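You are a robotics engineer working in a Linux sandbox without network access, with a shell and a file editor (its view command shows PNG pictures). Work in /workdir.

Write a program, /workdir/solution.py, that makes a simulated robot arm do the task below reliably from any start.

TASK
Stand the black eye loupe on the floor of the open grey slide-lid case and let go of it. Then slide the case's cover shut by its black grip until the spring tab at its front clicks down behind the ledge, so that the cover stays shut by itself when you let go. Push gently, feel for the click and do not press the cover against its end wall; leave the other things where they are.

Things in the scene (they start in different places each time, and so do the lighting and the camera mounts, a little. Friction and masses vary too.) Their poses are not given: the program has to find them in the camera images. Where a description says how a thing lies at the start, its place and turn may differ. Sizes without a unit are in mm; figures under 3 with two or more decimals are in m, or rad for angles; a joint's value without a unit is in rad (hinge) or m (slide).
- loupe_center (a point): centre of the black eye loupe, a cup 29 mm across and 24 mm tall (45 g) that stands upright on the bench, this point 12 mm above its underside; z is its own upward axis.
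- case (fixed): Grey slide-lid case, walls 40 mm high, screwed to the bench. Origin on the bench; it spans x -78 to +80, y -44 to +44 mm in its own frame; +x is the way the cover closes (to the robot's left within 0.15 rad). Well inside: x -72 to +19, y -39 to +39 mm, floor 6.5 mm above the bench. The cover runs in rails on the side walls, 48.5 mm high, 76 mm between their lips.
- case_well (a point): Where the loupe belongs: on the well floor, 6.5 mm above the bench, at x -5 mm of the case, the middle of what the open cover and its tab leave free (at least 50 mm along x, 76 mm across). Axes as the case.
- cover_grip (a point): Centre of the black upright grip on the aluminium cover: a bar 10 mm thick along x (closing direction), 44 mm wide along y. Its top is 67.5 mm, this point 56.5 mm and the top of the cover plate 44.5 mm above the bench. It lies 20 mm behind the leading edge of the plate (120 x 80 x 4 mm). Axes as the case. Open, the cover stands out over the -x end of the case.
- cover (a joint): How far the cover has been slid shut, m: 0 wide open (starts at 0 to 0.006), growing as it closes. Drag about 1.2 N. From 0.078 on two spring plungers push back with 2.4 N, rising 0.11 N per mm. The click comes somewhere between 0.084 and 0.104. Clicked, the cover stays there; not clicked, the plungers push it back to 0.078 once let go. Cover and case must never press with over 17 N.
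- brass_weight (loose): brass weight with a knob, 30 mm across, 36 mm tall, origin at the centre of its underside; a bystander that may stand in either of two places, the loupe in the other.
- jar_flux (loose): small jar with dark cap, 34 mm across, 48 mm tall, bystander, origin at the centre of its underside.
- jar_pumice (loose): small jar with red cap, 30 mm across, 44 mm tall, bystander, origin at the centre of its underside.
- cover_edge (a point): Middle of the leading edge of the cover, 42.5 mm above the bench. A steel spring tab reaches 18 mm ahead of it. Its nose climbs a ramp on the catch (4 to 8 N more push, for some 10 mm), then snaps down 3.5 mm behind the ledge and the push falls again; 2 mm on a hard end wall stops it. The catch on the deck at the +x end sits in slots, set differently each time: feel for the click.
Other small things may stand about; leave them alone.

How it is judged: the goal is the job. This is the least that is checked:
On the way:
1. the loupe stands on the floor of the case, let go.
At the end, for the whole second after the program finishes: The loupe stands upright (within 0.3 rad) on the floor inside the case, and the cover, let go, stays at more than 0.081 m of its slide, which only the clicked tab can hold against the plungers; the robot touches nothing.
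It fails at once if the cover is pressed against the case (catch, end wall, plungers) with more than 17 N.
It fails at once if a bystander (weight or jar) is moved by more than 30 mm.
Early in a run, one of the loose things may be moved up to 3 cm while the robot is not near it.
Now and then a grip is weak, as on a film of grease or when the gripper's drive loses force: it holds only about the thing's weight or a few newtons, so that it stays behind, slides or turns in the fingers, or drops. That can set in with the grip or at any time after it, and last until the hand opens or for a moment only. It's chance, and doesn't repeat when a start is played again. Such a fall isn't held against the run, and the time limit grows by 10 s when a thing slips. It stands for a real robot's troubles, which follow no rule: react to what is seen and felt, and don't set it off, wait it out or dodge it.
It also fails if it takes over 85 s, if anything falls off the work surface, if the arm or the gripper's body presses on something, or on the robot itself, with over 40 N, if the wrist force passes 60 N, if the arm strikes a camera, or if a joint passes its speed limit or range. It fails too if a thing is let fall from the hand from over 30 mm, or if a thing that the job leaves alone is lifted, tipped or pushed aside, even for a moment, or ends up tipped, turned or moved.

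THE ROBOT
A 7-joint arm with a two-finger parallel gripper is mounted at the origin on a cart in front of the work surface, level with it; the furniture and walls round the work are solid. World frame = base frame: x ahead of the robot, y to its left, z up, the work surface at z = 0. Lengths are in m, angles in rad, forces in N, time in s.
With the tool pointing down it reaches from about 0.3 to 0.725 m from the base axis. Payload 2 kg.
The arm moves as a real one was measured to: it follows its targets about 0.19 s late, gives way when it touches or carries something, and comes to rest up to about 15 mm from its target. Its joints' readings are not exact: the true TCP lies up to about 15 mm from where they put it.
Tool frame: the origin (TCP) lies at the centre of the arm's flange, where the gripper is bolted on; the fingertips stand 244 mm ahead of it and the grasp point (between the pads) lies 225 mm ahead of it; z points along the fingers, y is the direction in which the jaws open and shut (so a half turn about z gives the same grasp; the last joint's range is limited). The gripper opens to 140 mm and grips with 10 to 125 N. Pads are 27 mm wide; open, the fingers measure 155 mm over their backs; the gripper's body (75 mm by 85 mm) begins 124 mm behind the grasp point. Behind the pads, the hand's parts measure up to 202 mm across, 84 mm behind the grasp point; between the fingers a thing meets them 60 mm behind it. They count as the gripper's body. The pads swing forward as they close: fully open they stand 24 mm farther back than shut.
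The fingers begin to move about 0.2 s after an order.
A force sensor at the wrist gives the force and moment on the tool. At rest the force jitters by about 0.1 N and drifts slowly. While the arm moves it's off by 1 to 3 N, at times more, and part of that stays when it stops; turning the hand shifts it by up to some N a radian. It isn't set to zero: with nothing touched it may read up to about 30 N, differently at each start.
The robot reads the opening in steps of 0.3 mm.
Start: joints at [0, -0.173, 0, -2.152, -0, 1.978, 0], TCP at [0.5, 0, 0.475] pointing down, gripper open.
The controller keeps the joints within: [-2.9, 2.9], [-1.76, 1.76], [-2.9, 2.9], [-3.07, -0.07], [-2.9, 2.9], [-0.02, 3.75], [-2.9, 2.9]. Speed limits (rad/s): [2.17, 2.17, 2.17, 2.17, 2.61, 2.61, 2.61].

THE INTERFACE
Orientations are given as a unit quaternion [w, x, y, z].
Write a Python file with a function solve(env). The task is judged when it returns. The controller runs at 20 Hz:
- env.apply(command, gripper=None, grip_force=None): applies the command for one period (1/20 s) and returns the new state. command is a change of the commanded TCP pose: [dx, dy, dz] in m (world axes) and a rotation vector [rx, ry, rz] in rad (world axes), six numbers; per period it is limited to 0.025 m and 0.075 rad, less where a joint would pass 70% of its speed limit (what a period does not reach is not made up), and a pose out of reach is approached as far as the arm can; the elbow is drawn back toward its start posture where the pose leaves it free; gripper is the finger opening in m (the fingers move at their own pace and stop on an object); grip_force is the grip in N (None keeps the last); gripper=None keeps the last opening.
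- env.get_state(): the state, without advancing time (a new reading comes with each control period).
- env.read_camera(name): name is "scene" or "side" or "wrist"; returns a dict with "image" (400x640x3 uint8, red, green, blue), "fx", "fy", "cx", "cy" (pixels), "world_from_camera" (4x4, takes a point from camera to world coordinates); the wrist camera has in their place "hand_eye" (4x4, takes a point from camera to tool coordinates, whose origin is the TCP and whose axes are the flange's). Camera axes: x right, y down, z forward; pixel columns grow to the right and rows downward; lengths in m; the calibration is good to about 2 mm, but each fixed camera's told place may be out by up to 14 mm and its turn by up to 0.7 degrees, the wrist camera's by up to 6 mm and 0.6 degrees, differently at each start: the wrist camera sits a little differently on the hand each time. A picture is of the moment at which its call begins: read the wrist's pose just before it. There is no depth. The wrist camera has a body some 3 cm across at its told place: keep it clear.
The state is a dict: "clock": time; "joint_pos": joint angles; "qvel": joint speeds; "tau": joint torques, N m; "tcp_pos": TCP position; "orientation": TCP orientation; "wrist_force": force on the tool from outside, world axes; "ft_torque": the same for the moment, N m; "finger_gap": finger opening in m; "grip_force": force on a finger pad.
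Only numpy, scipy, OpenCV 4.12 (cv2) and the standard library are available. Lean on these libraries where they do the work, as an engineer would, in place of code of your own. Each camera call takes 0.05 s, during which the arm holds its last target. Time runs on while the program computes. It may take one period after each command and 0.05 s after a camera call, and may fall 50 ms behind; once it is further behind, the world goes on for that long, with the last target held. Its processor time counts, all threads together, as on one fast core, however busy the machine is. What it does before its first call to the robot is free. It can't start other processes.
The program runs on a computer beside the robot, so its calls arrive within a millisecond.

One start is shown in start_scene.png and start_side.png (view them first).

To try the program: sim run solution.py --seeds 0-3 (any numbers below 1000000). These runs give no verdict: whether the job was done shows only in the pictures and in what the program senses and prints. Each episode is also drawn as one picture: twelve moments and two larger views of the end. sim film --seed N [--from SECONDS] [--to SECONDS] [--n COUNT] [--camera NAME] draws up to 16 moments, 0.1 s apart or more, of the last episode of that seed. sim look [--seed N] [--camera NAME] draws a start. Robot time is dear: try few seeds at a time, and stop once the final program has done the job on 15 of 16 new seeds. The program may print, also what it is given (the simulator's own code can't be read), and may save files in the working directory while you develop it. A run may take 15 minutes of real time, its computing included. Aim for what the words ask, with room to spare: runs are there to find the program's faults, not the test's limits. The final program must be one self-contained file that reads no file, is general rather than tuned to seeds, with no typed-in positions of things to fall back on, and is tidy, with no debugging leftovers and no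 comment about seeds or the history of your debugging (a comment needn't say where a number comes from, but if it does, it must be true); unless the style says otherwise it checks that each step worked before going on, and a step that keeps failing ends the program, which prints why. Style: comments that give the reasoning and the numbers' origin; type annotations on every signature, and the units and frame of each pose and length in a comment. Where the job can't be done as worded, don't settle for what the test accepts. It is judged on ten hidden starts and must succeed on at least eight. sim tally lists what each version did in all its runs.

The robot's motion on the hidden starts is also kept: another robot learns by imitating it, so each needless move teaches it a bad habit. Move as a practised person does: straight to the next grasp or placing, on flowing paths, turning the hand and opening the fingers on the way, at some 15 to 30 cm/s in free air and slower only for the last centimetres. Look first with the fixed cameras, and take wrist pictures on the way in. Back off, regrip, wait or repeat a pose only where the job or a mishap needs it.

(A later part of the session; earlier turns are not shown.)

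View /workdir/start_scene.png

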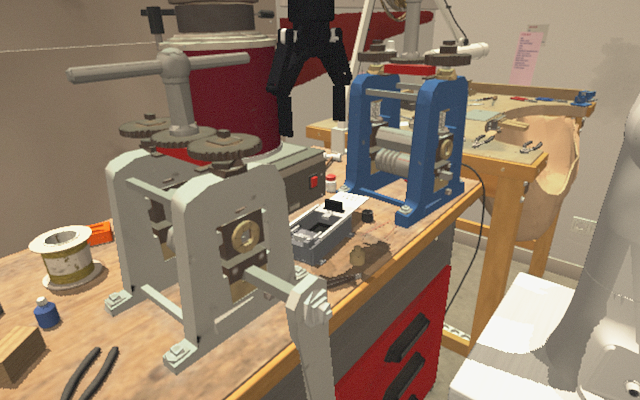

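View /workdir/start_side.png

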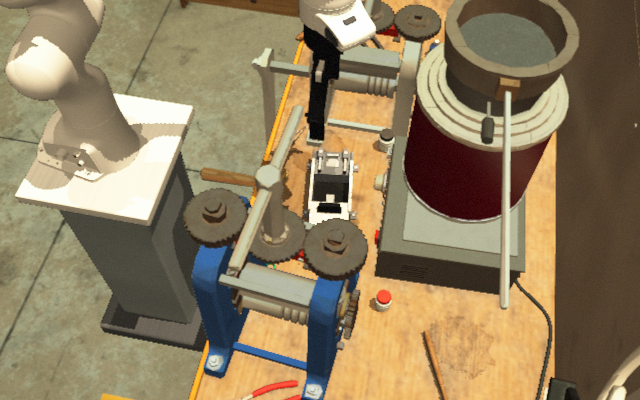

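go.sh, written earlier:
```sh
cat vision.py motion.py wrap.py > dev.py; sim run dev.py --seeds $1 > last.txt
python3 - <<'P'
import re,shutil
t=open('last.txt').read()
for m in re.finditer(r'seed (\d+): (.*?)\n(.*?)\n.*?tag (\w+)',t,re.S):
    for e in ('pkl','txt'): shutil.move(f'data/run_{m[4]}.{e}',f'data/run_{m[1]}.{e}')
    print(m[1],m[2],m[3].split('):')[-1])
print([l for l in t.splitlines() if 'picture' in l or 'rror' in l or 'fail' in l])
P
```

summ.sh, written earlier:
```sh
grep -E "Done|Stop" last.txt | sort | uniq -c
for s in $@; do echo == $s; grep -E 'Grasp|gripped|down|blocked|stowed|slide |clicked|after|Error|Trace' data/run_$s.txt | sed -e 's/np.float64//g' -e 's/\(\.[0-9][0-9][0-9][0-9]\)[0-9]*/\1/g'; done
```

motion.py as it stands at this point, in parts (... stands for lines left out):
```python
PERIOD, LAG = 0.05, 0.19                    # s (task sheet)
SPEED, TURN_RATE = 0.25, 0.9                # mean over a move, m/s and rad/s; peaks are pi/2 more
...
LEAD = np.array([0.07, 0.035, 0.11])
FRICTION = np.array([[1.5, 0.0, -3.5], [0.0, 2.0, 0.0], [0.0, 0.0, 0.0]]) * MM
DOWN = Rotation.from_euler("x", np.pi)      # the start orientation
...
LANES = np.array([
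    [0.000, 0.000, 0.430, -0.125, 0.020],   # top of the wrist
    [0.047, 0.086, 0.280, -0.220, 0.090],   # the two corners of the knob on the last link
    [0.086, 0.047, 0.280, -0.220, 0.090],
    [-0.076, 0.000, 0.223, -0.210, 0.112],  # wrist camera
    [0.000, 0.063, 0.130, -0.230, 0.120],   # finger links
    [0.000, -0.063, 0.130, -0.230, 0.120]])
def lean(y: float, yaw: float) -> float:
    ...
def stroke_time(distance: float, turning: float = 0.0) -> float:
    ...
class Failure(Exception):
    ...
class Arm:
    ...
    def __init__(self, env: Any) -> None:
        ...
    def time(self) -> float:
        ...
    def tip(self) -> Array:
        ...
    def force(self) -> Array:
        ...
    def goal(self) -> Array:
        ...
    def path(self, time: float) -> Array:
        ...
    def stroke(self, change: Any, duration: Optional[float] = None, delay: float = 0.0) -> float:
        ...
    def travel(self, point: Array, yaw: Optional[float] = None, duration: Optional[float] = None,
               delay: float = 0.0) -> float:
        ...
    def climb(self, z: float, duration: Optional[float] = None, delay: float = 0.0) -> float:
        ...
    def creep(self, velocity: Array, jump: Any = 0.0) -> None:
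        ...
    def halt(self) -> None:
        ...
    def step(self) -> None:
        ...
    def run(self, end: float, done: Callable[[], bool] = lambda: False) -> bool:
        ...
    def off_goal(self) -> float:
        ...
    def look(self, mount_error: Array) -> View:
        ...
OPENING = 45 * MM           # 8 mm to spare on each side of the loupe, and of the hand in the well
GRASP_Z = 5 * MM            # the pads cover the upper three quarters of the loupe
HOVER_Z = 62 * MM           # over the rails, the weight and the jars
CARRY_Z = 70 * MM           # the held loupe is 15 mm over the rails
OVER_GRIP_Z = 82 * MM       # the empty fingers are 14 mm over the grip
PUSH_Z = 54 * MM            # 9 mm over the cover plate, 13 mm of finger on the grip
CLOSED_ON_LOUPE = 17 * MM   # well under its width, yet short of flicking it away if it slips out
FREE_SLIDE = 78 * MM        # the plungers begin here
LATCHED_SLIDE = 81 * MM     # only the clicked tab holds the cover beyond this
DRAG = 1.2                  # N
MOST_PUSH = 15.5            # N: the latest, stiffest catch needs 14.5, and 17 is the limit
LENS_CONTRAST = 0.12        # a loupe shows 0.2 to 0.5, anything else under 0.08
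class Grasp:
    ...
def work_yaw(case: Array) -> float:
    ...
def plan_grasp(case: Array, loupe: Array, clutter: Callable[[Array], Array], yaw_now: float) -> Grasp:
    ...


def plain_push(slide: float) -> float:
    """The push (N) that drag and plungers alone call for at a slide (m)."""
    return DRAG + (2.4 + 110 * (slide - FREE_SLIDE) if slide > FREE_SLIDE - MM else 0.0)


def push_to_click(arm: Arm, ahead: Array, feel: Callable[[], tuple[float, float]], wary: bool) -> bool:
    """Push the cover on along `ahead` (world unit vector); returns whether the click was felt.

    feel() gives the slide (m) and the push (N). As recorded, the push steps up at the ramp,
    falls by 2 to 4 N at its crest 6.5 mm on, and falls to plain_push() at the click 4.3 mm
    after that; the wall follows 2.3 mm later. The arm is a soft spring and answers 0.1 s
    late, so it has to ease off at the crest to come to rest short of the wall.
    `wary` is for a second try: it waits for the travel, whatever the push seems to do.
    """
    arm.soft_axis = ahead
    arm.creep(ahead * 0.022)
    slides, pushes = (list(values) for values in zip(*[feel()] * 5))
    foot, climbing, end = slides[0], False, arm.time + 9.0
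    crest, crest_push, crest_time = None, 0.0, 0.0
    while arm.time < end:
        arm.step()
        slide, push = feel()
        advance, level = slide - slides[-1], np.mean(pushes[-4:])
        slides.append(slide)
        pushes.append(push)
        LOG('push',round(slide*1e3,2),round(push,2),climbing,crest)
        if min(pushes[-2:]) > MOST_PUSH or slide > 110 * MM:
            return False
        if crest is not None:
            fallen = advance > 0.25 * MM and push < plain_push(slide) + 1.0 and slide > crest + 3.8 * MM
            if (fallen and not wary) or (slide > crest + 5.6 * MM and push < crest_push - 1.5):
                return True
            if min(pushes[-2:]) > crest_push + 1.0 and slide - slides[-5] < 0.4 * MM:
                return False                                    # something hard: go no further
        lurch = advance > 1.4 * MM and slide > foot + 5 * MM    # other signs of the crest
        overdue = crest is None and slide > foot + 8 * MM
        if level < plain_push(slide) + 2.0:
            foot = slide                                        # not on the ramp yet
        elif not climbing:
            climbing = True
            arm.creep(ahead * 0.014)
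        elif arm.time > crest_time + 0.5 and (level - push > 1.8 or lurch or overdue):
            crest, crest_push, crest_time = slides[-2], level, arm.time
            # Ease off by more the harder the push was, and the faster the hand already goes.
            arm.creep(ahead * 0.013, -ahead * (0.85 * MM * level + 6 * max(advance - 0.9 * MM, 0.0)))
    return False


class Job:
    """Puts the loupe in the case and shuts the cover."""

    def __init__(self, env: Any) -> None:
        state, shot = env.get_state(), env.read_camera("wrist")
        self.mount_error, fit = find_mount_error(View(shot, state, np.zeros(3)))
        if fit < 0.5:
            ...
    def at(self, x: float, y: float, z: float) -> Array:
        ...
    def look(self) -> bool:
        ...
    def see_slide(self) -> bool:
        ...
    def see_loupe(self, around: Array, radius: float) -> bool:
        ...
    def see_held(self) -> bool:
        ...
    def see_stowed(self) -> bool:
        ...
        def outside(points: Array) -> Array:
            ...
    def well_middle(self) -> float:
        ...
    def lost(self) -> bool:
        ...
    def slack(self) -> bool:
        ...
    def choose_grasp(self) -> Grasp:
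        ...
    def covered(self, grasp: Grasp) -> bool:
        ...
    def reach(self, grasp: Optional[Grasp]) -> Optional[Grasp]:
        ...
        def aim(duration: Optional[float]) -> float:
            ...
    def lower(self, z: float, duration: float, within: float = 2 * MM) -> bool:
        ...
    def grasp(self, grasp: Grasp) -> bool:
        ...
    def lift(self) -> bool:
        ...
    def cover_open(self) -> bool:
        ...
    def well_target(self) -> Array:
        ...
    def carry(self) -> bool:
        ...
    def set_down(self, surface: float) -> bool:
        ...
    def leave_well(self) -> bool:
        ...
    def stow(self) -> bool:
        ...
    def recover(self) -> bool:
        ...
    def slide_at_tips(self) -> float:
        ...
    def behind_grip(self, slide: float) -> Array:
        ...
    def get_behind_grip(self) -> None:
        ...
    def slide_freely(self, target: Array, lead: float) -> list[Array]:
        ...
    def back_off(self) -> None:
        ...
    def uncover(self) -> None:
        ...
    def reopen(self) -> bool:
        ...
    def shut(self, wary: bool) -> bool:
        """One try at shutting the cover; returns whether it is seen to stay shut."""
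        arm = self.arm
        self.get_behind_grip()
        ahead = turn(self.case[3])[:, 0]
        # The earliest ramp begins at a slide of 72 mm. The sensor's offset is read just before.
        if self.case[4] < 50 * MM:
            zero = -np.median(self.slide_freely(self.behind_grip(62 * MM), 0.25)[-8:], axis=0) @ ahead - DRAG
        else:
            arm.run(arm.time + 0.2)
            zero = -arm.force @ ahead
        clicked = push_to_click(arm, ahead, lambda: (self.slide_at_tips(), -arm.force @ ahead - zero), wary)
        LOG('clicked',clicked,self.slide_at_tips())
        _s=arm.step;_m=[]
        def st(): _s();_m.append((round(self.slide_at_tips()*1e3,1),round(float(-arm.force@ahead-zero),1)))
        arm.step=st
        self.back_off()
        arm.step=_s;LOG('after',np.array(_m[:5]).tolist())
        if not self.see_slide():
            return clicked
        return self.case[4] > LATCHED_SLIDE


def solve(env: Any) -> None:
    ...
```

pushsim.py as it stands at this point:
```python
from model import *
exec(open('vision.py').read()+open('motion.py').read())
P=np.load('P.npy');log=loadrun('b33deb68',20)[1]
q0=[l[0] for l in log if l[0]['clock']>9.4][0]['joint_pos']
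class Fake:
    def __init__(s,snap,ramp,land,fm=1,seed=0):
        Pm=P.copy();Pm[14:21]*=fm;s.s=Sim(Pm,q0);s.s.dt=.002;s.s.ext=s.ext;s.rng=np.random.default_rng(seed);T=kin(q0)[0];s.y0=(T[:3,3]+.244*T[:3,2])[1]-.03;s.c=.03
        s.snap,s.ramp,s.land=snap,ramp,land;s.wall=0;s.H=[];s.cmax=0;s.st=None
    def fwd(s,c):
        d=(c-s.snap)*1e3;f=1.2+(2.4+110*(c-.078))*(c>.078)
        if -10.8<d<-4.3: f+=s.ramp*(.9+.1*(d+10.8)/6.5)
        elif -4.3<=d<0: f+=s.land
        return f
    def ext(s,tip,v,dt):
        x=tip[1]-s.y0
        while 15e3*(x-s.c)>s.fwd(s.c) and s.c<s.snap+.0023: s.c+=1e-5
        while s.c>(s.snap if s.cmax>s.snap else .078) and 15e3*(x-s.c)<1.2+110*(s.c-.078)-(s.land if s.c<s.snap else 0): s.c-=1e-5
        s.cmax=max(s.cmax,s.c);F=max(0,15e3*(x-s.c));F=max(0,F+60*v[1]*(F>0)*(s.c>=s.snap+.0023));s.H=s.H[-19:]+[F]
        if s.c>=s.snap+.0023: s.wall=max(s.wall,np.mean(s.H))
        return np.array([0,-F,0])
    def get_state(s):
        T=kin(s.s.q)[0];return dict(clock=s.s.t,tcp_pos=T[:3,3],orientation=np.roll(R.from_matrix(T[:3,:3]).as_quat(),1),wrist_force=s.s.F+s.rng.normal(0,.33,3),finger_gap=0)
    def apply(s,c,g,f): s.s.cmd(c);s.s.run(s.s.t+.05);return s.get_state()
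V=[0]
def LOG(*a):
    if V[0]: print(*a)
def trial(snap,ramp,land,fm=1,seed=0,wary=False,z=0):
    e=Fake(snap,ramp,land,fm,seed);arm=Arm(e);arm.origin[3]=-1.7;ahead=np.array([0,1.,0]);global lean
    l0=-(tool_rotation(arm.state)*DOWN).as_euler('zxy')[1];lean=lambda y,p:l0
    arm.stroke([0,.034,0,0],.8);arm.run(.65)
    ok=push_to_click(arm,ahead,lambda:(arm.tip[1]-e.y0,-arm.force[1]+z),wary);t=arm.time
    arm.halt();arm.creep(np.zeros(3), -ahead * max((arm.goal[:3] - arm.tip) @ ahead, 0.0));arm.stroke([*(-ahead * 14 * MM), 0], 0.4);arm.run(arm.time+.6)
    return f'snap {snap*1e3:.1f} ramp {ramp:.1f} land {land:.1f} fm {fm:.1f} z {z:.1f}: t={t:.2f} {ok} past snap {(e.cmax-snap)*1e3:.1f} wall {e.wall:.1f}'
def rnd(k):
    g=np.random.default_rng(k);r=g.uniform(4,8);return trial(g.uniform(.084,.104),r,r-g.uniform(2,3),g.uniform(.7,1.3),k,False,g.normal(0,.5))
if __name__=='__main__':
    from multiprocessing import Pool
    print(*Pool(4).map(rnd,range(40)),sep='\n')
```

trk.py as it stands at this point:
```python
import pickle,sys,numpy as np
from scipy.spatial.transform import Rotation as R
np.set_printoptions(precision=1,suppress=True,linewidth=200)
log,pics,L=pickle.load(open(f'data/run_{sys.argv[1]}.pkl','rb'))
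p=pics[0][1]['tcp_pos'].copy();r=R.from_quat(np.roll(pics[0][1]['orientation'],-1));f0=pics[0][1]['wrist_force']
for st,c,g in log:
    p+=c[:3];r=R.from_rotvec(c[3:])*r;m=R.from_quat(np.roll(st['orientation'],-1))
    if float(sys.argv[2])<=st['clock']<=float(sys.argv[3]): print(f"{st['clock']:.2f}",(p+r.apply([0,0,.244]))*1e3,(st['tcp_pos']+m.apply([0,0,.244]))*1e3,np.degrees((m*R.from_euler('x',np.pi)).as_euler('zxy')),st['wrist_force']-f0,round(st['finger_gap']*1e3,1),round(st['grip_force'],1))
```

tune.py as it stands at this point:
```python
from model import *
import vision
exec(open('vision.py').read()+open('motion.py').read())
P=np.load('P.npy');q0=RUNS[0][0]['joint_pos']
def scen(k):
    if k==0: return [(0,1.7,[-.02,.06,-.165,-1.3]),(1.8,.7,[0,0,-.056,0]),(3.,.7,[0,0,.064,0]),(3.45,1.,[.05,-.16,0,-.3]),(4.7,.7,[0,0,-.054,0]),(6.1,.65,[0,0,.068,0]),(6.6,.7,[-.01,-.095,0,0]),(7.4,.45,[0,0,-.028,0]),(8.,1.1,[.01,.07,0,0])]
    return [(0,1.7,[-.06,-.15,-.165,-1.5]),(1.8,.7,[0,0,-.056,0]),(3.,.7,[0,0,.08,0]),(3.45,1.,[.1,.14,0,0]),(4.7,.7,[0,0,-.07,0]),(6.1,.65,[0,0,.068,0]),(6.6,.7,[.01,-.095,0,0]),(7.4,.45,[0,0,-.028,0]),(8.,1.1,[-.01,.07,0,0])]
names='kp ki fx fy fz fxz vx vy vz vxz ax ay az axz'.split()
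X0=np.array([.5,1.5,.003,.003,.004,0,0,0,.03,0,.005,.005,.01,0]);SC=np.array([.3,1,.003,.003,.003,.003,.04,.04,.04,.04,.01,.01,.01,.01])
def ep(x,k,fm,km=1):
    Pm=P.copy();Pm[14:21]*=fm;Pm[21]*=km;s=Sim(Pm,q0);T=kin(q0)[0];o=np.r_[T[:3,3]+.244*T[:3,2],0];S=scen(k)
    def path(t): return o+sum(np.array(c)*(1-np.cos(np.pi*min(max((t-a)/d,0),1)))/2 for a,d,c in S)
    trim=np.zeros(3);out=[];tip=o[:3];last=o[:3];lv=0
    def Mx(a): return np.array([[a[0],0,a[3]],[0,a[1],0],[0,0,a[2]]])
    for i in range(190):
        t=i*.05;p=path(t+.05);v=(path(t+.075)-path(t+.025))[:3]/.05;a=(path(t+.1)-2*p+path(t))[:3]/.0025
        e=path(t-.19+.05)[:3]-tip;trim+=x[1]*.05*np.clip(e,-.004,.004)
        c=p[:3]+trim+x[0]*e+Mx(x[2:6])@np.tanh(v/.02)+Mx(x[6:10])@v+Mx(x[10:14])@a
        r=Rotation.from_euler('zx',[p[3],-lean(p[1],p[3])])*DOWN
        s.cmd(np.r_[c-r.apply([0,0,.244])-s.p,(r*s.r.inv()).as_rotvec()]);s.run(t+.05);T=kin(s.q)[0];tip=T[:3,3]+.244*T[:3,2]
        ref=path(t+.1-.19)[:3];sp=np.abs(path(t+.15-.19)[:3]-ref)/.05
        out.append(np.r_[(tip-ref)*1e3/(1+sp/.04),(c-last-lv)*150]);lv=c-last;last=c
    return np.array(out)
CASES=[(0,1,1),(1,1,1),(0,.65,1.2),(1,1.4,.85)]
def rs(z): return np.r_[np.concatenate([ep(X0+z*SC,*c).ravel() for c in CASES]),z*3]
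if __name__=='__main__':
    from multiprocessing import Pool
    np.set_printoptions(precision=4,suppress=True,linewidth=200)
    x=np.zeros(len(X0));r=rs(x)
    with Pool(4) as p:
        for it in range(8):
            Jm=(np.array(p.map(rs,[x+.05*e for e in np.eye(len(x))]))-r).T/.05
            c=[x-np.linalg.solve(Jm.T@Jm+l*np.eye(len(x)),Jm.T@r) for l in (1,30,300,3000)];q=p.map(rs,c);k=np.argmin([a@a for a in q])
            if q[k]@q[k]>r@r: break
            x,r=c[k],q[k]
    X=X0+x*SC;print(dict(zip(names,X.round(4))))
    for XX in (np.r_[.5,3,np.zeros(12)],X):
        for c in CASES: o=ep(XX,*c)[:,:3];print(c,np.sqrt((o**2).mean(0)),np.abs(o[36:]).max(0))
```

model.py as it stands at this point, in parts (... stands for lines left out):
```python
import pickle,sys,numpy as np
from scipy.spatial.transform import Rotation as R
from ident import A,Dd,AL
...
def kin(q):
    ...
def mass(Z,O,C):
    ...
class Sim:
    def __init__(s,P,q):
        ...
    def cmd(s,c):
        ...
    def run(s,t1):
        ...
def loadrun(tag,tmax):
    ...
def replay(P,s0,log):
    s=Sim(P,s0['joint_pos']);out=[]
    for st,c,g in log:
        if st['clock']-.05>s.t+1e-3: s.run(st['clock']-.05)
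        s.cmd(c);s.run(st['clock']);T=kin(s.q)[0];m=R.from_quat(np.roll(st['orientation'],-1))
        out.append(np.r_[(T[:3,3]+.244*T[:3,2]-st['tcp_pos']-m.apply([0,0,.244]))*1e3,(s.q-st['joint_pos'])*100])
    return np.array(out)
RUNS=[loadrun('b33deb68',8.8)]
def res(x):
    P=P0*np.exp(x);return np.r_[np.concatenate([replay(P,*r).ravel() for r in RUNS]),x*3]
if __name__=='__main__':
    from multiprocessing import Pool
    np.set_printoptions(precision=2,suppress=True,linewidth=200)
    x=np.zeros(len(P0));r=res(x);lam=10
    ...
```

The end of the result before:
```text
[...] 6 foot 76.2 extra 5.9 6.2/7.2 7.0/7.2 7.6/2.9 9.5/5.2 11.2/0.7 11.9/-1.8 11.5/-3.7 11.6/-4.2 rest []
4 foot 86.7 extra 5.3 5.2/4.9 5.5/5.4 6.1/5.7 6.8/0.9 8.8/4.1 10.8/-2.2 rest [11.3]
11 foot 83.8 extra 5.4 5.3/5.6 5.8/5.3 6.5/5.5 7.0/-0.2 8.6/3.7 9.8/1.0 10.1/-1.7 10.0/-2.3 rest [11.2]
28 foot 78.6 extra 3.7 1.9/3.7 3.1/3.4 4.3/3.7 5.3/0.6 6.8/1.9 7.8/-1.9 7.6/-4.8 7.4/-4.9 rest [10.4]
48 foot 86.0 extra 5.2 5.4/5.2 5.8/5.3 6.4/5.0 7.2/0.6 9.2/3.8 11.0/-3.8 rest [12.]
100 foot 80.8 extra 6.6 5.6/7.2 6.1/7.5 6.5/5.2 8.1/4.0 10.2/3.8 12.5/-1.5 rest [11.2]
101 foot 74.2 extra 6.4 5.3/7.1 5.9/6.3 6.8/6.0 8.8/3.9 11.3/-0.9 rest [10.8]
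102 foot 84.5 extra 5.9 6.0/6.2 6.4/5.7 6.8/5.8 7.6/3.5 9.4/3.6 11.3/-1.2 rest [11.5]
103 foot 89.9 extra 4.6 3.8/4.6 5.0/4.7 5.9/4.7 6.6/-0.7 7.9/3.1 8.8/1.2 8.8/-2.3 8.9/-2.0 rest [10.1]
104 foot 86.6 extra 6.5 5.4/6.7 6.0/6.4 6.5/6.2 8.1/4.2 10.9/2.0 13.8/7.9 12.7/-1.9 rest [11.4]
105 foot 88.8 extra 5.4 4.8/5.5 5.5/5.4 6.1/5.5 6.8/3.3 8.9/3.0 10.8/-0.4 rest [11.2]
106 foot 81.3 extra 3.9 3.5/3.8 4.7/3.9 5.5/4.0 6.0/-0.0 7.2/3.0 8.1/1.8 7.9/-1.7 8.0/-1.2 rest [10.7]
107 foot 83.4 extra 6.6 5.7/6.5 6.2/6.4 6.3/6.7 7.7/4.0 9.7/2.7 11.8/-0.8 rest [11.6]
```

```bash
cd /workdir; cat > p1d.py <<'E'
import numpy as np
from scipy.optimize import differential_evolution
N=400
def sim(p,seed=0,old=False,show=False):
    v1,v2,Ta,xa,a1,a2,Tb,xb,pb=p;g=np.random.default_rng(seed);U=lambda a,b:g.uniform(a,b,N)
    ex=U(3.8,8);land=ex*U(.45,.75);pl=U(3.7,6.);m=U(1.8,3.5)*1e-3;c=U(.07,.115);k=U(.38,.55);fr=U(1,2.5);kc=8.
    fe=g.normal(0,.4,N);ze=g.normal(0,.5,N);dl=g.integers(45,58,N)  # mm, N, s ; foot at 0
    cov=U(0,.8);x=cov+(pl+ex)/kc;off=(pl+3)/kc;v=np.full(N,v1)*U(.5,1.3);path=x+((pl+ex+fr+c*v)/k)/1.8;cmd0=path+.8*(path-x)
    dt=.002;hist=np.tile(cmd0,(100,1));stage=np.zeros(N,int);xl=x-v*.05;cmax=cov.copy();wall=np.zeros(N);Fs=pl+ex;tc=np.full(N,9.);far=x*0;tdone=np.full(N,4.);tb=np.zeros(N);tries=np.zeros(N);lev=ex.copy();F=Fs;crest=np.full(N,6.5);ar=np.arange(N)
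    for i in range(70):
        t=i*.05;s=x-off+fe;adv=x-xl;xl=x.copy();f=F-pl+ze+g.normal(0,.33,N)-3*((t-tc<.025)&(t>=tc));far=np.maximum(far,s)
        drop=(lev-f>1.8)&(s>3);vel=adv/.05
        A=(stage==0)&(drop|((adv>1.4)&(s>5))|(s+vel*Ta>xa))
        path-=A*(a1*(ex+ze)+a2*np.maximum(adv-.7,0));stage[A]=1
        fallen=(adv>.25)&(f<1)&(s>9.8)
        B=(stage==1)&((fallen&~A)|((adv>.25)&(s+vel*Tb>xb)));path-=B*pb;stage[B]=2;tb[B]=t;tries+=B
        done=(stage>0)&(stage<3)&((fallen&(adv>.5))|(far>11.6));path-=done*(path-x);stage[done]=3;tdone[done]=t
        stage[(stage==2)&(t>tb+.25)]=1
        path+=np.where(stage==0,v1,v2)*.05*(stage<3)
        cmd=path+.8*(path-x)
        for j in range(25):
            n=(i*25+j);hist[n%100]=cmd;u=hist[(n-dl)%100,ar]
            res=pl+np.where(cov<6.5,ex,np.where(cov<10.3,land,np.where(cov<11.1,-2.5,0)))
            cov=np.minimum(np.maximum(cov,np.minimum(x-res/kc,cov+.3)),13.3);cov=np.where((cov>11.1),np.maximum(np.minimum(cov,x-(pl-2.4)/kc),11.1),cov)
            tc=np.where((cov>=6.5)&(tc>8),t+j*dt,tc)
            F=np.maximum(kc*(x-cov),0)+(cov>=13.3)*.03*np.maximum(v,0);Fs=Fs+(F-Fs)*.08;wall=np.maximum(wall,Fs*(cov>=13.3));cmax=np.maximum(cmax,cov)
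            w=v+dt*(k*(u-x)-F-c*v)/m;v=np.sign(w)*np.maximum(np.abs(w)-dt*fr/m,0);x=x+v*dt
    over=np.maximum(wall-pl,0);miss=cmax<11
    if show: print('touch',(wall>0).mean(),'wall pct',np.percentile(wall,[50,80,90,99,100]).round(1),'miss',miss.mean(),'time',tdone.mean().round(2),'tries',np.bincount(tries.astype(int)))
    return (over**2).mean()*.5+25*miss.mean()+tdone.mean()*1.5
if __name__=='__main__':
    sim([14,13,0,8,1.7,6,0,99,0],1,show=True)
    r=differential_evolution(sim,[(6,18),(5,20),(0,.2),(5,9),(0,2),(0,8),(0,.2),(10,17),(2,16)],popsize=8,maxiter=35,workers=4,updating='deferred',polish=False,seed=1)
    print(r.x.round(2),r.fun);sim(r.x,1,show=True);sim(r.x,2,show=True)
E
export OMP_NUM_THREADS=1; time python3 p1d.py
```

```text
touch 0.455 wall pct [ 0.   9.9 11.2 13.4 13.9] miss 0.0 time 0.81 tries [ 24 363  13]
[15.94  7.27  0.08  8.7   0.94  6.55  0.17 10.76  6.67] 4.69344162819073
touch 0.3725 wall pct [ 0.   8.2  9.8 13.3 14.8] miss 0.0 time 0.93 tries [  0 318  75   4   3]
touch 0.425 wall pct [ 0.   8.3 10.4 14.  15.1] miss 0.0 time 0.94 tries [  0 310  88   0   2]

real	2m12.249s
user	8m1.710s
sys	0m0.235s
```

```bash
cd /workdir; cat > p1e.py <<'E'
from p1d import *
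import itertools
from multiprocessing import Pool
import io,contextlib
def ev(p):
    b=io.StringIO()
    with contextlib.redirect_stdout(b): c=np.mean([sim(p,s,show=(s==0)) for s in (0,1)])
    return c,p,b.getvalue().strip()
if __name__=='__main__':
    print(ev([14,13,0,8,1.7,6,0,99,0]))
    g=np.random.default_rng(0);lo=np.array([8,3,.05,6,.2,0,.08,10,4]);hi=np.array([20,14,.2,9.5,1.6,9,.25,14,20])
    mu,sd=(lo+hi)/2,(hi-lo)/3.5
    with Pool(4) as P:
        for it in range(12):
            r=sorted(P.map(ev,[np.clip(g.normal(mu,sd),lo,hi).round(2) for _ in range(100)]),key=lambda a:a[0]);E=np.array([a[1] for a in r[:14]]);mu,sd=E.mean(0),E.std(0)*1.15
    for a in r[:6]: print(a)
    print(ev(mu.round(2)))
E
export OMP_NUM_THREADS=1; time python3 p1e.py
```

```text
(np.float64(7.260857943722793), [14, 13, 0, 8, 1.7, 6, 0, 99, 0], 'touch 0.525 wall pct [ 5.   9.8 11.6 14.  14.9] miss 0.005 time 0.81 tries [ 49 336  15]')
(np.float64(4.598706738422719), array([15.93,  9.28,  0.1 ,  9.2 ,  0.45,  8.37,  0.25, 11.58,  9.51]), 'touch 0.3975 wall pct [ 0.   8.6  9.7 13.4 15.2] miss 0.005 time 0.83 tries [  0 328  65   5   2]')
(np.float64(4.599797873389638), array([15.91,  7.87,  0.1 ,  9.16,  0.45,  6.85,  0.25, 11.66,  8.22]), 'touch 0.4 wall pct [ 0.   8.8  9.7 13.6 15.2] miss 0.0025 time 0.81 tries [  0 337  57   5   1]')
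(np.float64(4.634098747952246), array([15.83,  8.48,  0.09,  9.01,  0.58,  6.98,  0.25, 11.38,  7.17]), 'touch 0.4075 wall pct [ 0.   8.4  9.7 13.7 14.9] miss 0.005 time 0.8 tries [  0 323  74   2   1]')
(np.float64(4.644584885191186), array([15.91,  7.94,  0.09,  9.08,  0.38,  8.2 ,  0.24, 11.59,  8.71]), 'touch 0.4125 wall pct [ 0.   8.6  9.8 13.9 15.1] miss 0.005 time 0.79 tries [  0 343  52   3   2]')
(np.float64(4.648335512187703), array([15.91,  9.47,  0.09,  9.11,  0.39,  6.51,  0.25, 11.6 ,  7.59]), 'touch 0.43 wall pct [ 0.   8.8 10.  13.7 15.2] miss 0.0 time 0.71 tries [  0 342  56   2]')
(np.float64(4.660118609928512), array([15.96,  8.97,  0.1 ,  9.3 ,  0.63,  8.29,  0.25, 11.42,  7.64]), 'touch 0.4 wall pct [ 0.   8.5  9.8 13.6 15.3] miss 0.005 time 0.82 tries [  0 322  74   1   2   1]')
(np.float64(4.711253986248996), array([15.91,  8.56,  0.09,  9.17,  0.44,  7.33,  0.24, 11.46,  8.11]), 'touch 0.42 wall pct [ 0.   8.8 10.  13.6 15.2] miss 0.0 time 0.78 tries [  0 336  60   2   2]')

real	2m22.744s
user	8m31.854s
sys	0m0.245s
```

```bash
cd /workdir; python3 - <<'E'
s=open('p1d.py').read()
s=s.replace("v1,v2,Ta,xa,a1,a2,Tb,xb,pb=p;","v1,Ta,xa,a1,a2,gam,n,grow,base=p;n=int(round(n));L0=np.zeros(N);")
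a=s.index("        path-=A*");b=s.index("        cmd=path+")
s=s[:a]+'''        L0=np.where(stage==0,np.where(A,L0,path-x),L0)
        path-=A*(a1*(ex+ze)+a2*np.maximum(adv-.7,0));stage[A]=1;tb[A]=t+.05
        fallen=(adv>.5)&(f<1)&(s>9.8)
        done=(stage>0)&(stage<3)&(fallen|(far>11.6));path-=done*(path-x);stage[done]=3;tdone[done]=t
        B=(stage==1)&(t>tb+.14)&(adv<.3);path=np.where(B,x+L0+gam+grow*tries,path);stage[B]=2;tb[B]=t;tries+=B
        C=(stage==2)&(t>tb+n*.05-.01);path=np.where(C,x+L0-base*(ex+ze),path);stage[C]=1;tb[C]=t
        path+=np.where(stage==0,v1,0)*.05
'''+s[b:]
s=s.replace("range(70)","range(55)").replace("tdone.mean()*1.5","tdone.mean()*1.5+.5*tries.mean()")
s=s.replace("for j in range(25):\n            n=(i*25+j);hist[n%100]=cmd;u=hist[(n-dl)%100,ar]","for j in range(25):\n            nn=(i*25+j);hist[nn%100]=cmd;u=hist[(nn-dl)%100,ar]")
open('p1f.py','w').write(s[:s.index("if __name__")])
s=open('p1e.py').read().replace("p1d","p1f").replace("    print(ev([14,13,0,8,1.7,6,0,99,0]))\n","").replace("[8,3,.05,6,.2,0,.08,10,4]","[10,0,5.5,.5,0,-3,1,0,.8]").replace("[20,14,.2,9.5,1.6,9,.25,14,20]","[18,.2,10,3,9,4,3,1.5,3]").replace("range(12)","range(10)")
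open('p1g.py','w').write(s)
E
export OMP_NUM_THREADS=1; time python3 p1g.py
```

```text
(np.float64(2.303294451257301), array([10.  ,  0.1 ,  9.25,  2.01,  6.45, -1.21,  1.22,  0.93,  2.12]), 'touch 0.1625 wall pct [0.  0.  6.5 8.9 9.3] miss 0.0 time 0.98 tries [177 120  74  25   3   0   1]')
(np.float64(2.304787433685073), array([10.  ,  0.1 ,  9.37,  2.1 ,  8.05, -1.22,  1.22,  1.01,  2.17]), 'touch 0.155 wall pct [0.  0.  6.3 8.8 9.2] miss 0.0025 time 0.98 tries [178 117  77  24   3   0   1]')
(np.float64(2.3078988345458793), array([10.  ,  0.1 ,  8.96,  2.11,  8.38, -0.91,  1.  ,  1.03,  2.11]), 'touch 0.16 wall pct [0.  0.  6.1 9.  9.8] miss 0.0 time 0.99 tries [166 124  88  19   2   1]')
(np.float64(2.315216767737695), array([10.  ,  0.11,  9.48,  2.14,  6.96, -1.21,  1.3 ,  1.19,  2.45]), 'touch 0.16 wall pct [0.  0.  6.1 8.3 9.2] miss 0.0025 time 0.99 tries [176 108  85  24   4   2   0   1]')
(np.float64(2.3251589332875904), array([10.  ,  0.1 ,  9.3 ,  2.05,  8.92, -1.18,  1.23,  1.11,  2.32]), 'touch 0.1525 wall pct [0.  0.  6.2 8.5 9.2] miss 0.0025 time 0.98 tries [176 115  81  23   3   2]')
(np.float64(2.328123354679406), array([10.  ,  0.11,  9.26,  2.16,  8.05, -1.31,  1.1 ,  0.67,  2.17]), 'touch 0.1575 wall pct [0.  0.  5.9 8.2 9.2] miss 0.0025 time 0.99 tries [169 118  79  28   5   0   0   1]')
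(np.float64(2.497510994971301), array([10.33,  0.11,  9.21,  2.05,  7.29, -1.12,  1.2 ,  1.05,  2.22]), 'touch 0.175 wall pct [ 0.   0.   6.5 10.8 12.4] miss 0.0 time 0.95 tries [176 131  76  15   1   1]')

real	1m51.354s
user	6m38.104s
sys	0m0.270s
```

```bash
cd /workdir; python3 - <<'E'
s=open('motion.py').read()
a=s.index("def push_to_click(");b=s.index("class Job:")
s=s[:a]+'''class Catch:
    """Pushes the cover over its catch by feel.

    As recorded, the push steps up at the ramp's foot, falls by 1.5 to 4 N at its crest
    6.5 mm on, and falls to plain_push() at the click 4.3 mm after that; the end wall follows
    2.3 mm later. The arm is a soft spring that answers 0.1 s late, so it has to ease off at
    the crest already: it then coasts about as far as the click and stops short of the wall.
    """

    def __init__(self, arm: Arm, ahead: Array, feel: Callable[[], tuple[float, float]]) -> None:
        """ahead: the way the cover closes, world unit vector; feel() gives slide (m) and push (N)."""
        self.arm, self.ahead, self.feel = arm, ahead, feel
        self.slides, self.pushes = (list(values) for values in zip(*[feel()] * 5))
        arm.soft_axis = ahead

    def step(self) -> tuple[float, float, float]:
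        """One period; returns the slide (m), its advance (m) and the push beyond plain_push() (N)."""
        self.arm.step()
        slide, push = self.feel()
        self.slides.append(slide)
        self.pushes.append(push)
        LOG('push',round(slide*1e3,2),round(push,2),round(self.lead()*1e3,1))
        return slide, slide - self.slides[-2], push - plain_push(slide)

    def lead(self) -> float:
        """How far (m) the path is ahead of the fingertips: 1 mm of it pushes with some 0.8 N."""
        return float((self.arm.path(self.arm.time)[:3] - self.arm.tip) @ self.ahead)

    def hold_lead(self, lead: float) -> None:
        """Stop the path that far (m) ahead of the fingertips."""
        self.arm.creep(np.zeros(3), self.ahead * (lead - self.lead()))

    def climb(self) -> Optional[tuple[float, float]]:
        """Creep up to the crest; returns the slide there (m) and the ramp's extra push (N)."""
        self.arm.creep(self.ahead * 0.022)
        foot, slowed, end = self.slides[-1], False, self.arm.time + 9.0
        while self.arm.time < end and min(self.pushes[-2:]) < MOST_PUSH and self.slides[-1] < 110 * MM:
            ramp = np.mean(self.pushes[-4:]) - plain_push(self.slides[-1])
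            slide, advance, extra = self.step()
            if ramp < 2.0:                      # half of the least that the ramp adds
                foot = self.slides[-2]
            elif ramp - extra > 1.8 or slide + 2 * advance > foot + 9 * MM:     # felt, or overdue
                return self.slides[-2], ramp
            elif not slowed and slide > foot + 0.6 * MM:
                self.arm.creep(self.ahead * 0.011)
                slowed = True
        return None

    def click(self, wary: bool) -> bool:
        """Returns whether the click was felt. If `wary`, only the travel counts as proof of it."""
        top = self.climb()
        if top is None:
            return False
        crest, ramp = top
        full, eased = self.lead(), self.lead() - 1.9 * MM * ramp
        LOG('crest',crest,ramp)
        # The faster the hand already goes, the harder it has to brake.
        self.hold_lead(eased - 7 * max(self.slides[-1] - self.slides[-2] - 0.7 * MM, 0.0))
        for nudge in range(8):
            still_from = self.arm.time + 0.17
            while True:
                slide, advance, extra = self.step()
                fell = advance > 0.5 * MM and extra < 1.0 and slide > crest + 3.8 * MM
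                if (fell and not wary) or slide > crest + (6.0 if wary else 5.3) * MM:
                    return True
                if self.arm.time > still_from and advance < 0.3 * MM:
                    break
            # At rest between crest and click. A steady push would fling the cover from the
            # click against the wall; a nudge that is over before it takes effect cannot.
            LOG('nudge',nudge)
            self.hold_lead(full + (nudge + GAM) * MM)
            for _ in range(NP): self.step()
            self.hold_lead(eased)
        return False


GAM=-1;NP=1
'''+s[b:]
s=s.replace("clicked = push_to_click(arm, ahead, lambda: (self.slide_at_tips(), -arm.force @ ahead - zero), wary)","clicked = Catch(arm, ahead, lambda: (self.slide_at_tips(), -arm.force @ ahead - zero)).click(wary)")
open('motion.py','w').write(s)
s=open('pushsim.py').read()
s=s.replace("push_to_click(arm,ahead,lambda:(arm.tip[1]-e.y0,-arm.force[1]+z),wary)","Catch(arm,ahead,lambda:(arm.tip[1]-e.y0,-arm.force[1]+z)).click(wary)")
s=s.replace("    if V[0]: print(*a)","    if a[0]=='nudge': V[0]+=1").replace("    e=Fake(snap","    V[0]=0;e=Fake(snap")
s=s.replace("return f'snap","return (t,ok,(e.cmax-snap)*1e3,e.wall,V[0]);f'snap").replace("r-g.uniform(2,3)","r*g.uniform(.45,.7)")
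s=s.replace("        return f\n","        elif 0<=d<.8: f-=2.5\n        return f\n")
s=s[:s.index("    print(*Pool")]+'''    np.set_printoptions(precision=1,suppress=True,linewidth=200)
    for GAM,NP in ((-1,1),(2,1),(-2,2),(-4,2)):
        with Pool(4) as p: r=np.array(p.map(rnd,range(48)),float)
        print(GAM,NP,'t',r[:,0].mean(),'ok',r[:,1].mean(),'latched',(r[:,2]>0).mean(),'wall',np.sort(r[:,3])[-16:],np.bincount(r[:,4].astype(int)))
'''
open('pushsim.py','w').write(s)
E
export OMP_NUM_THREADS=1; python3 pushsim.py
```

```text
-1 1 t 3.6520833333331524 ok 0.9583333333333334 latched 0.8541666666666666 wall [ 0.   0.   6.   6.   6.1  6.5  6.6  6.8  8.2  8.2  8.5  8.6  9.8 10.1 10.5 11.8] [ 4  3  6 15  9  8  1  0  2]
2 1 t 3.482291666666505 ok 0.9583333333333334 latched 0.9166666666666666 wall [ 0.   0.   0.   0.   0.   0.   6.1  6.8  7.5  7.8  8.2  8.5  9.   9.8 11.5 11.8] [ 4  3 21 11  4  3  0  0  2]
-2 2 t 3.585416666666493 ok 0.9791666666666666 latched 0.9583333333333334 wall [10.5 10.8 10.9 11.1 11.1 11.2 11.3 11.5 11.7 11.8 12.  12.4 12.5 13.1 14.5 15.2] [ 4  7 12 13  9  1  1  0  1]
-4 2 t 4.01562499999978 ok 0.9583333333333334 latched 0.9583333333333334 wall [ 9.   9.4  9.5 10.2 10.4 10.6 11.5 11.8 12.4 12.4 12.7 13.6 13.7 14.3 14.4 14.4] [ 4  5  1  6  8 12  9  1  2]
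```

```bash
cd /workdir; cat > dbg.py <<'E'
import pushsim as p,numpy as np
from multiprocessing import Pool
p.GAM=1
def f(k):
    L=[];p.LOG=lambda *a:L.append(a);r=p.rnd(k);g=np.random.default_rng(k);ramp=g.uniform(4,8);sn=g.uniform(.084,.104)
    return k,r,ramp,sn,L
with Pool(4) as P: R=P.map(f,range(48))
for k,r,ramp,sn,L in R:
    if not r[1] or r[2]<0:
        i=[a[0] for a in L].index('crest') if 'crest' in [a[0] for a in L] else len(L)
        print(k,np.round(r,1),round(ramp,1),round(sn*1e3,1),' '.join(f'{a[1]:.1f}/{a[2]:.1f}' if a[0]=='push' else a[0] for a in L[i-8:i+22]))
E
python3 dbg.py
```

```text
11 [ 3.4  1.  -0.5  0.   0. ] 4.5 94.0 83.8/7.8 83.8/8.2 84.0/7.6 84.6/8.2 85.5/8.4 86.8/8.5 88.3/9.5 89.8/8.8 crest 90.9/7.7 92.0/7.0 91.5/-0.3 91.5/-0.3 nudge 91.3/0.4 91.1/-0.2 91.8/7.3 91.7/4.7 91.7/4.5 nudge 91.7/3.9 91.7/4.3 92.5/7.8 92.6/5.8 92.5/3.9 nudge 92.5/4.2 92.5/3.5 93.6/7.6 93.9/5.8
31 [ 4.   0.  -6.4  0.   0. ] 7.6 85.4 74.9/5.6 75.0/6.7 75.0/7.1 75.1/8.1 75.2/8.3 75.7/8.4 76.6/8.3 77.8/8.5 crest 79.1/11.3 79.4/10.5 78.7/0.6 78.6/0.5 nudge 78.0/1.0 77.3/0.5 78.5/7.1 78.1/1.4 78.1/1.6 nudge 78.1/1.4 78.1/1.3 78.9/11.2 78.2/1.4 78.3/2.3 nudge 78.3/2.1 78.3/2.9 79.0/11.8 78.3/1.7
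32 [ 3.2  1.  -0.6  0.   0. ] 4.6 95.4 85.2/7.2 85.3/8.1 85.5/8.1 86.1/7.2 87.1/9.1 88.4/8.9 89.9/8.7 91.3/9.3 crest 92.5/7.3 93.6/7.5 93.3/-0.5 93.3/1.0 nudge 93.3/0.4 93.3/1.3 94.2/7.3 94.2/5.7 94.2/4.9 nudge 94.2/5.5 94.2/5.0 95.0/7.2 95.3/6.2
34 [ 3.8  1.  -0.4  0.   0. ] 4.0 101.4 91.2/7.6 91.2/9.1 91.4/9.0 92.0/9.5 93.0/9.7 94.4/9.2 96.0/9.1 97.5/10.6 crest 98.8/8.1 100.0/8.5 99.5/1.9 98.9/2.5 nudge 98.5/1.5 98.1/1.7 98.9/8.1 99.0/6.7 99.0/6.2 nudge 98.9/5.7 98.9/5.6 99.8/8.1 100.1/6.4 100.0/5.7 nudge 100.0/5.4 100.0/5.3 101.0/8.1 101.5/7.1
46 [ 4.   0.  -4.4  0.   0. ] 7.6 85.5 75.1/4.3 75.2/5.0 75.2/5.8 75.2/7.2 75.3/7.6 75.6/7.1 76.4/7.5 77.5/7.4 crest 78.9/10.2 79.4/10.5 78.7/0.6 78.8/0.7 nudge 78.7/-0.0 78.8/0.6 79.4/9.4 78.8/2.3 78.9/2.4 nudge 78.9/2.8 78.9/2.7 79.7/9.8 79.2/2.3 79.3/2.2 nudge 79.3/3.0 79.3/2.5 80.1/10.0 79.6/2.7
```

```bash
cd /workdir; python3 - <<'E'
s=open('motion.py').read()
a=s.index("            ramp = np.mean(self.pushes[-4:])");b=s.index("        return None\n\n    def click")
s=s[:a]+'''            level = np.mean(self.pushes[-4:])
            slide, advance, _ = self.step()
            ramp = level - plain_push(self.slides[-2])
            if ramp < 2.0:                      # half of the least that the ramp adds
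                foot = self.slides[-2]
            elif level - self.pushes[-1] > 1.8:
                return self.slides[-2], ramp
            elif slide + 2 * advance > foot + 9.3 * MM:     # the fall was missed, or is overdue
                return max(self.slides[-2], foot + 6.5 * MM), ramp
            elif not slowed and ramp > 3.0:
                self.arm.creep(self.ahead * 0.012)
                slowed = True
'''+s[b:]
s=s.replace("(6.0 if wary else 5.3)","(6.2 if wary else 5.5)").replace("GAM=-1;","GAM=1;")
open('motion.py','w').write(s)
E
sed -i 's/((-1,1),(2,1),(-2,2),(-4,2))/((1,1),(3,1))/' pushsim.py; export OMP_NUM_THREADS=1; python3 pushsim.py; python3 dbg.py;  bash go.sh 101,103,104,106; bash summ.sh 101 103 104 106; for s in 101 103 104 106; do grep -E 'push|crest|nudge' data/run_$s.txt | grep -B7 -A40 crest | awk '{printf "%s ", ($2=="push")? $3"/"$4 : $2}'; echo; done
```

```text
1 1 t 3.233333333333199 ok 1.0 latched 1.0 wall [ 8.3  8.6  8.6  8.9  9.   9.2  9.7  9.8  9.8 10.3 10.4 11.3 11.4 12.3 15.7 16.1] [32  6  4  5  1]
3 1 t 3.2020833333332024 ok 1.0 latched 0.9791666666666666 wall [ 8.3  8.6  8.9  8.9  9.   9.2  9.7  9.8  9.8 10.3 10.4 11.3 11.4 12.3 15.7 16.1] [32  7  8  1]
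101 ran (12.3 s)  {'wrist_N': 11.27, 'joint_speed': 0.55}
103 ran (13.81 s, 0.06 s of it while the program computed)  {'wrist_N': 11.86, 'joint_speed': 0.45}
104 ran (13.3 s)  {'wrist_N': 14.02, 'joint_speed': 0.62}
106 ran (13.4 s)  {'wrist_N': 9.8, 'joint_speed': 0.48}
['seed 101 drawn, picture: /workdir/pics/film_30_101.png', 'seed 103 drawn, picture: /workdir/pics/film_30_103.png', 'seed 104 drawn, picture: /workdir/pics/film_30_104.png', 'seed 106 drawn, picture: /workdir/pics/film_30_106.png']
      4     Done: the loupe is in the case and the cover is latched.
== 101
0.05 Grasp(yaw=(-1.5411), offset=array([ 0., -0.,  0.]), room=(0.0259), beside=np.float32(0.012), merit=(0.0153)) 0.0
2.65 gripped 0.0249 29.1581 [1.1  2.54 5.79]
5.30 down [-8.7  0.6 13.2] 7.3885 0.8801
6.05 stowed [-9.51  0.08  6.5 ] 0.5475
10.05 clicked True 0.0865
10.95 after [[86.9, 0.7], [84.5, -0.8], [80.9, 0.6], [76.9, -0.3], [73.0, 0.3]]
11.00 slide 0.085 0.52
== 103
0.11 Grasp(yaw=(-1.4709), offset=array([ 0., -0.,  0.]), room=(0.0202), beside=np.float32(0.0116), merit=(0.0149)) 0.0311
1.96 Grasp(yaw=(-1.4583), offset=array([ 0., -0.,  0.]), room=(0.0344), beside=np.float32(0.012), merit=(0.0187)) 0.0615
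3.41 gripped 0.0243 31.0074 [1.06 1.55 6.7 ]
5.96 down [-10.6   0.9  15.5] 11.7664 2.2573
6.66 stowed [-11.31   0.07   6.5 ] 0.4220
11.56 clicked True 0.1004
12.46 after [[101.3, 4.3], [100.9, 2.1], [99.7, -1.1], [97.9, -0.8], [95.7, -0.2]]
12.51 slide 0.1 0.28
== 104
0.05 Grasp(yaw=(-0.4640), offset=array([ 0., -0.,  0.]), room=(0.0102), beside=np.float32(0.0140), merit=(0.0143)) 0.0
2.10 gripped 0.0246 30.9364 [-0.61  2.54  4.75]
5.40 down [-9.   0.8  7.4] 3.1058 -3.8813
6.15 stowed [-10.27  -0.3    6.5 ] 0.5012
11.05 clicked True 0.1001
11.95 after [[98.7, 3.1], [96.9, 0.2], [95.2, -0.5], [93.9, 0.1], [93.1, 0.4]]
12.00 slide 0.098 0.33
== 106
0.05 Grasp(yaw=(-1.5797), offset=array([-0., -0.,  0.]), room=(0.0783), beside=np.float32(0.0152), merit=(0.0137)) 0.0738
2.75 gripped 0.0246 30.3788 [1.02 2.39 6.75]
5.80 down [-9.7  0.7 13.4] 9.4481 0.1637
6.55 stowed [-9.69  0.13  6.5 ] 0.3517
11.15 clicked True 0.0912
12.05 after [[92.3, 4.5], [91.8, 1.3], [90.3, -0.9], [88.2, -0.5], [85.8, -0.6]]
12.10 slide 0.092 0.4
78.63/9.88 78.69/10.11 78.81/9.57 79.29/10.25 79.93/10.88 80.66/10.7 82.03/8.9 crest 84.25/7.28 86.56/2.05 
90.73/8.91 91.5/9.09 92.45/8.97 93.54/9.79 94.72/9.99 95.8/10.27 96.66/5.86 crest 98.04/8.64 98.89/4.65 98.78/1.68 98.59/1.44 nudge 98.58/1.21 98.79/4.0 99.5/6.56 99.44/3.21 99.38/3.19 nudge 99.37/3.21 99.54/5.27 100.46/-0.02 
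91.14/12.15 91.51/12.45 91.62/12.92 92.05/12.5 92.56/12.21 93.09/12.52 94.71/9.96 crest 97.57/7.82 100.16/12.02 
81.67/8.01 82.35/8.25 83.36/8.57 84.64/8.43 85.95/8.3 86.97/8.79 87.28/2.92 crest 88.33/7.43 89.03/6.34 88.67/2.13 88.61/2.12 nudge 88.61/2.08 88.82/3.97 89.38/6.22 89.1/1.95 89.11/2.74 nudge 89.11/2.26 89.34/5.19 90.05/6.36 90.13/3.17 90.08/2.54 nudge 90.09/2.37 90.35/5.26 91.29/-0.33
```

```bash
cd /workdir; python3 trk.py 106 4.7 6.0; python3 trk.py 104 4.9 5.6;  grep -E 'held|look' data/run_104.txt | tail -9
```

```text
4.70 [557.1 -56.5  58.9] [558.8 -52.9  66.8] [-90.    0.8  -1. ] [ 1.3 -1.9 -0.1] 24.6 29.6
4.75 [556.1 -57.   51.4] [559.6 -53.   67.4] [-90.1   0.8  -1. ] [ 2.  -1.7  0.7] 24.6 29.6
4.80 [555.5 -57.5  43.5] [559.3 -53.1  66.6] [-90.1   0.8  -1. ] [ 1.6 -1.5  0.6] 24.6 29.6
4.85 [555.8 -57.8  36.1] [558.1 -53.3  64.3] [-90.2   0.8  -0.7] [ 1.8 -1.4  1.8] 24.6 29.6
4.90 [556.6 -57.9  29.7] [556.3 -53.6  60.5] [-90.3   0.9  -0.4] [1.8 0.4 1.1] 24.6 29.6
4.95 [558.2 -57.8  24.7] [554.9 -54.   55.2] [-90.4   0.9  -0.1] [ 1.8 -1.7  1.5] 24.6 29.6
5.00 [559.5 -57.5  21.3] [554.2 -54.5  48.8] [-90.4   0.9   0.1] [ 1.2 -1.1  1.6] 24.6 29.6
5.05 [560.3 -57.2  19.8] [554.  -54.9  41.9] [-90.4   1.    0.2] [ 1.9 -2.1  0.5] 24.6 29.6
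5.10 [560.7 -56.9  19.8] [554.  -55.1  35.1] [-90.5   1.    0.4] [ 2.9 -2.  -1. ] 24.6 29.6
5.15 [560.8 -56.8  21.2] [553.8 -55.   28.8] [-90.5   1.    0.5] [ 2.3 -1.6 -0.9] 24.6 29.6
5.20 [560.7 -56.9  23.3] [553.4 -54.6  23.7] [-90.5   1.    0.6] [ 2.3 -0.9 -1.6] 24.6 29.6
5.25 [561.2 -57.2  23.7] [552.9 -54.1  20.2] [-90.5   1.1   0.8] [ 1.  -1.  -1.4] 24.6 29.6
5.30 [561.9 -57.7  23.1] [552.4 -53.7  18.5] [-90.4   1.1   0.9] [ 0.6 -0.8 -1.1] 24.6 29.6
5.35 [562.7 -58.1  21.7] [552.7 -53.5  18.4] [-90.4   1.1   0.9] [ 1.1 -0.8 -1.1] 24.6 29.6
5.40 [562.8 -58.4  19.8] [553.7 -53.6  19.1] [-90.4   1.    0.8] [ 1.2 -1.2 -0.4] 24.6 29.6
5.45 [562.3 -58.5  17.4] [555.  -53.8  19.9] [-90.4   1.    0.7] [ 1.1 -1.5 -0.9] 24.6 29.6
5.50 [561.4 -58.4  14.9] [555.9 -54.2  20.5] [-90.4   1.    0.6] [ 1.2 -1.2 -0.3] 24.6 29.6
5.55 [560.7 -58.2  12.6] [556.2 -54.6  20.7] [-90.5   1.    0.6] [ 1.5 -1.  -0.2] 24.6 29.6
5.60 [560.6 -57.9  10.7] [556.1 -55.   20.3] [-90.5   0.9   0.6] [ 1.  -1.3  0.2] 24.6 29.6
5.65 [560.8 -57.7   9.2] [556.1 -55.3  19.4] [-90.5   0.9   0.6] [ 1.2 -1.3  0.3] 24.6 29.6
5.70 [560.9 -57.4   8.1] [556.1 -55.4  18. ] [-90.5   0.9   0.6] [ 1.4 -1.3 -0.2] 24.6 29.6
5.75 [560.9 -57.3   7.4] [556.2 -55.4  16.3] [-90.5   0.9   0.6] [ 1.4 -0.9  0.2] 24.6 29.6
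5.80 [560.9 -57.3   7. ] [556.4 -55.   15.7] [-90.5   0.9   0.6] [-1.3 -1.5  7.8] 24.6 30.3
5.85 [554.7 -57.6  15.2] [556.4 -55.   15.7] [-90.5   0.9   0.6] [-0.8 -1.   8. ] 24.6 30.4
5.90 [556.3 -57.6  12.1] [556.5 -55.1  15.8] [-90.5   0.9   0.6] [-0.8 -1.1  6.8] 24.6 30.2
5.95 [558.2 -57.6  10.8] [556.5 -55.2  16. ] [-90.5   0.8   0.6] [ 0.1 -1.   3.6] 24.6 29.9
6.00 [558.2 -57.5  10.7] [556.5 -55.2  16. ] [-90.5   0.8   0.6] [ 0.2 -0.8  3.8] 24.6 29.9
4.90 [568.1  22.3  15.5] [560.   20.2  17.8] [-96.    0.4   0.8] [-1.6 -0.6  0. ] 25.6 12.4
4.95 [567.3  22.6  13. ] [561.   20.3  18.5] [-96.    0.4   0.7] [-0.9 -0.5 -0.3] 25.6 12.4
5.00 [566.5  22.6  10.7] [561.4  20.5  18.7] [-96.    0.4   0.7] [-0.9 -0.7  0. ] 25.6 12.4
5.05 [566.3  22.5   8.7] [561.3  20.8  18.4] [-96.    0.4   0.7] [-1.  -1.  -0.1] 25.6 12.4
5.10 [566.4  22.3   7.2] [561.3  21.2  17.4] [-95.9   0.5   0.7] [-1.  -0.7 -0.1] 25.6 12.4
5.15 [566.5  22.    6.1] [561.4  21.6  16. ] [-95.9   0.5   0.7] [-1.3 -0.7 -0.3] 25.6 12.4
5.20 [566.5  21.7   5.5] [561.4  21.9  14.2] [-95.9   0.5   0.7] [-1.1  0.2 -0.6] 25.6 12.4
5.25 [566.5  21.4   5.1] [561.4  21.9  12.4] [-95.9   0.5   0.8] [-1.4 -0.4  1. ] 25.6 12.7
5.30 [566.6  21.3   4.7] [561.4  21.8  11. ] [-95.9   0.5   0.8] [-1.9 -0.8  1. ] 25.9 12.5
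5.35 [566.6  21.3   4.1] [561.3  21.7  10.1] [-95.9   0.5   0.8] [-1.4 -0.8  1.3] 25.9 12.4
5.40 [566.7  21.4   3. ] [561.3  21.5   9.4] [-95.9   0.5   0.8] [-1.  -0.4  1.4] 25.9 12.4
5.45 [560.8  21.6   8.4] [561.3  21.4   9. ] [-95.9   0.5   0.8] [-1.2 -0.   1.7] 25.9 12.4
5.50 [562.9  21.7   6.8] [561.3  21.3   8.8] [-95.9   0.5   0.8] [-1.4 -0.4  2.4] 25.9 12.4
5.55 [564.3  21.7   6. ] [561.4  21.3   8.8] [-95.9   0.5   0.8] [-0.9 -0.5  1.7] 25.9 12.2
5.60 [564.3  21.7   6. ] [561.4  21.3   8.8] [-95.9   0.4   0.8] [-0.9 -0.4  1.5] 25.9 12.1
1.00 look [ 562.    28.4    2.6 1459.1    1.1] 0.8 tip [-100.8   71.7   81.1]
1.25 look [ 561.7   30.8    2.4 1459.     1.1] 0.84 tip [-111.3   71.7   60.5]
2.20 look [ 561.4   32.9    1.7 1460.1    1.1] 0.72 tip [-112.4   75.5    5.8]
2.25 held [  0.8   -0.13 -14.26] 0.52 0.024648 30.225910820358877
2.55 look [ 561.8   32.8    1.8 1459.9    1.1] 0.76 tip [-111.8   71.    30.6]
2.60 held [  0.46  -0.03 -14.25] 0.5 0.025595999999999997 12.384475304913849
3.90 look [ 563.1   30.3    2.  1455.1    1.2] 0.85 tip [-10.3   0.3  65.6]
3.95 held [  0.59  -0.06 -14.26] 0.49 0.025595999999999997 12.376439209616592
6.10 look [ 562.5   30.4    1.7 1455.2    1.1] 0.9 tip [-8.9 -4.5 40.1]
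```

```bash
cd /workdir; sed -i "s/RUNS=\[loadrun('b33deb68',8.8)\]/RUNS=[loadrun('106',5.75),loadrun('103',5.9),loadrun('104',8.5),loadrun('b33deb68',6.4)]/" model.py; export OMP_NUM_THREADS=1; python3 model.py
python3 - <<'E'
s=open('tune.py').read()
s=s.replace("(4.7,.7,[0,0,-.054,0])","(4.4,.7,[0,0,-.05,0])").replace("(4.7,.7,[0,0,-.07,0])","(4.4,.7,[0,0,-.06,0])")
s=s.replace("(c-last-lv)*150","(c-last-lv)*250").replace("np.r_[.5,3,np.zeros(12)]","np.r_[.8,1.7,.0015,.002,0,-.0035,.07,.035,.11,np.zeros(5)]")
open('tune.py','w').write(s)
E
python3 tune.py
```

```text
[ 11.48  17.76  11.84  24.07  33.3   33.22  11.01   0.44   5.26   0.28   5.02   3.87   2.54   1.43   0.54   0.53   0.16   0.7    0.91   1.06   0.41 440.39  17.02  48.99   2.35   0.03   0.09   0.  ]
[4.01 5.22 4.35 8.27 1.64 8.08 1.7  1.52 1.43 2.82]
[1.24 0.93 1.74 1.75 0.87 1.75 0.51 0.29 0.36 0.36]
{'kp': np.float64(0.9079), 'ki': np.float64(1.3737), 'fx': np.float64(0.0024), 'fy': np.float64(0.0004), 'fz': np.float64(-0.0009), 'fxz': np.float64(-0.0042), 'vx': np.float64(0.0308), 'vy': np.float64(0.0306), 'vz': np.float64(0.126), 'vxz': np.float64(-0.0007), 'ax': np.float64(0.0128), 'ay': np.float64(0.003), 'az': np.float64(0.0035), 'axz': np.float64(0.0057)}
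(0, 1, 1) [1.7501 1.1109 0.9995] [5.0546 4.5682 3.4145]
(1, 1, 1) [1.3913 1.3434 1.0501] [4.8592 6.9716 4.2185]
(0, 0.65, 1.2) [1.1186 1.0934 1.2226] [3.499  4.9446 3.115 ]
(1, 1.4, 0.85) [2.2481 1.5524 1.2603] [7.5904 8.4542 5.5958]
(0, 1, 1) [1.4871 0.8145 0.8099] [4.2127 2.976  2.1623]
(1, 1, 1) [1.1229 1.1414 0.7797] [4.0069 5.897  2.2666]
(0, 0.65, 1.2) [0.9853 0.8865 1.0351] [2.4874 4.3554 2.7397]
(1, 1.4, 0.85) [1.7934 1.4361 0.9152] [5.4737 7.2161 3.8639]
```

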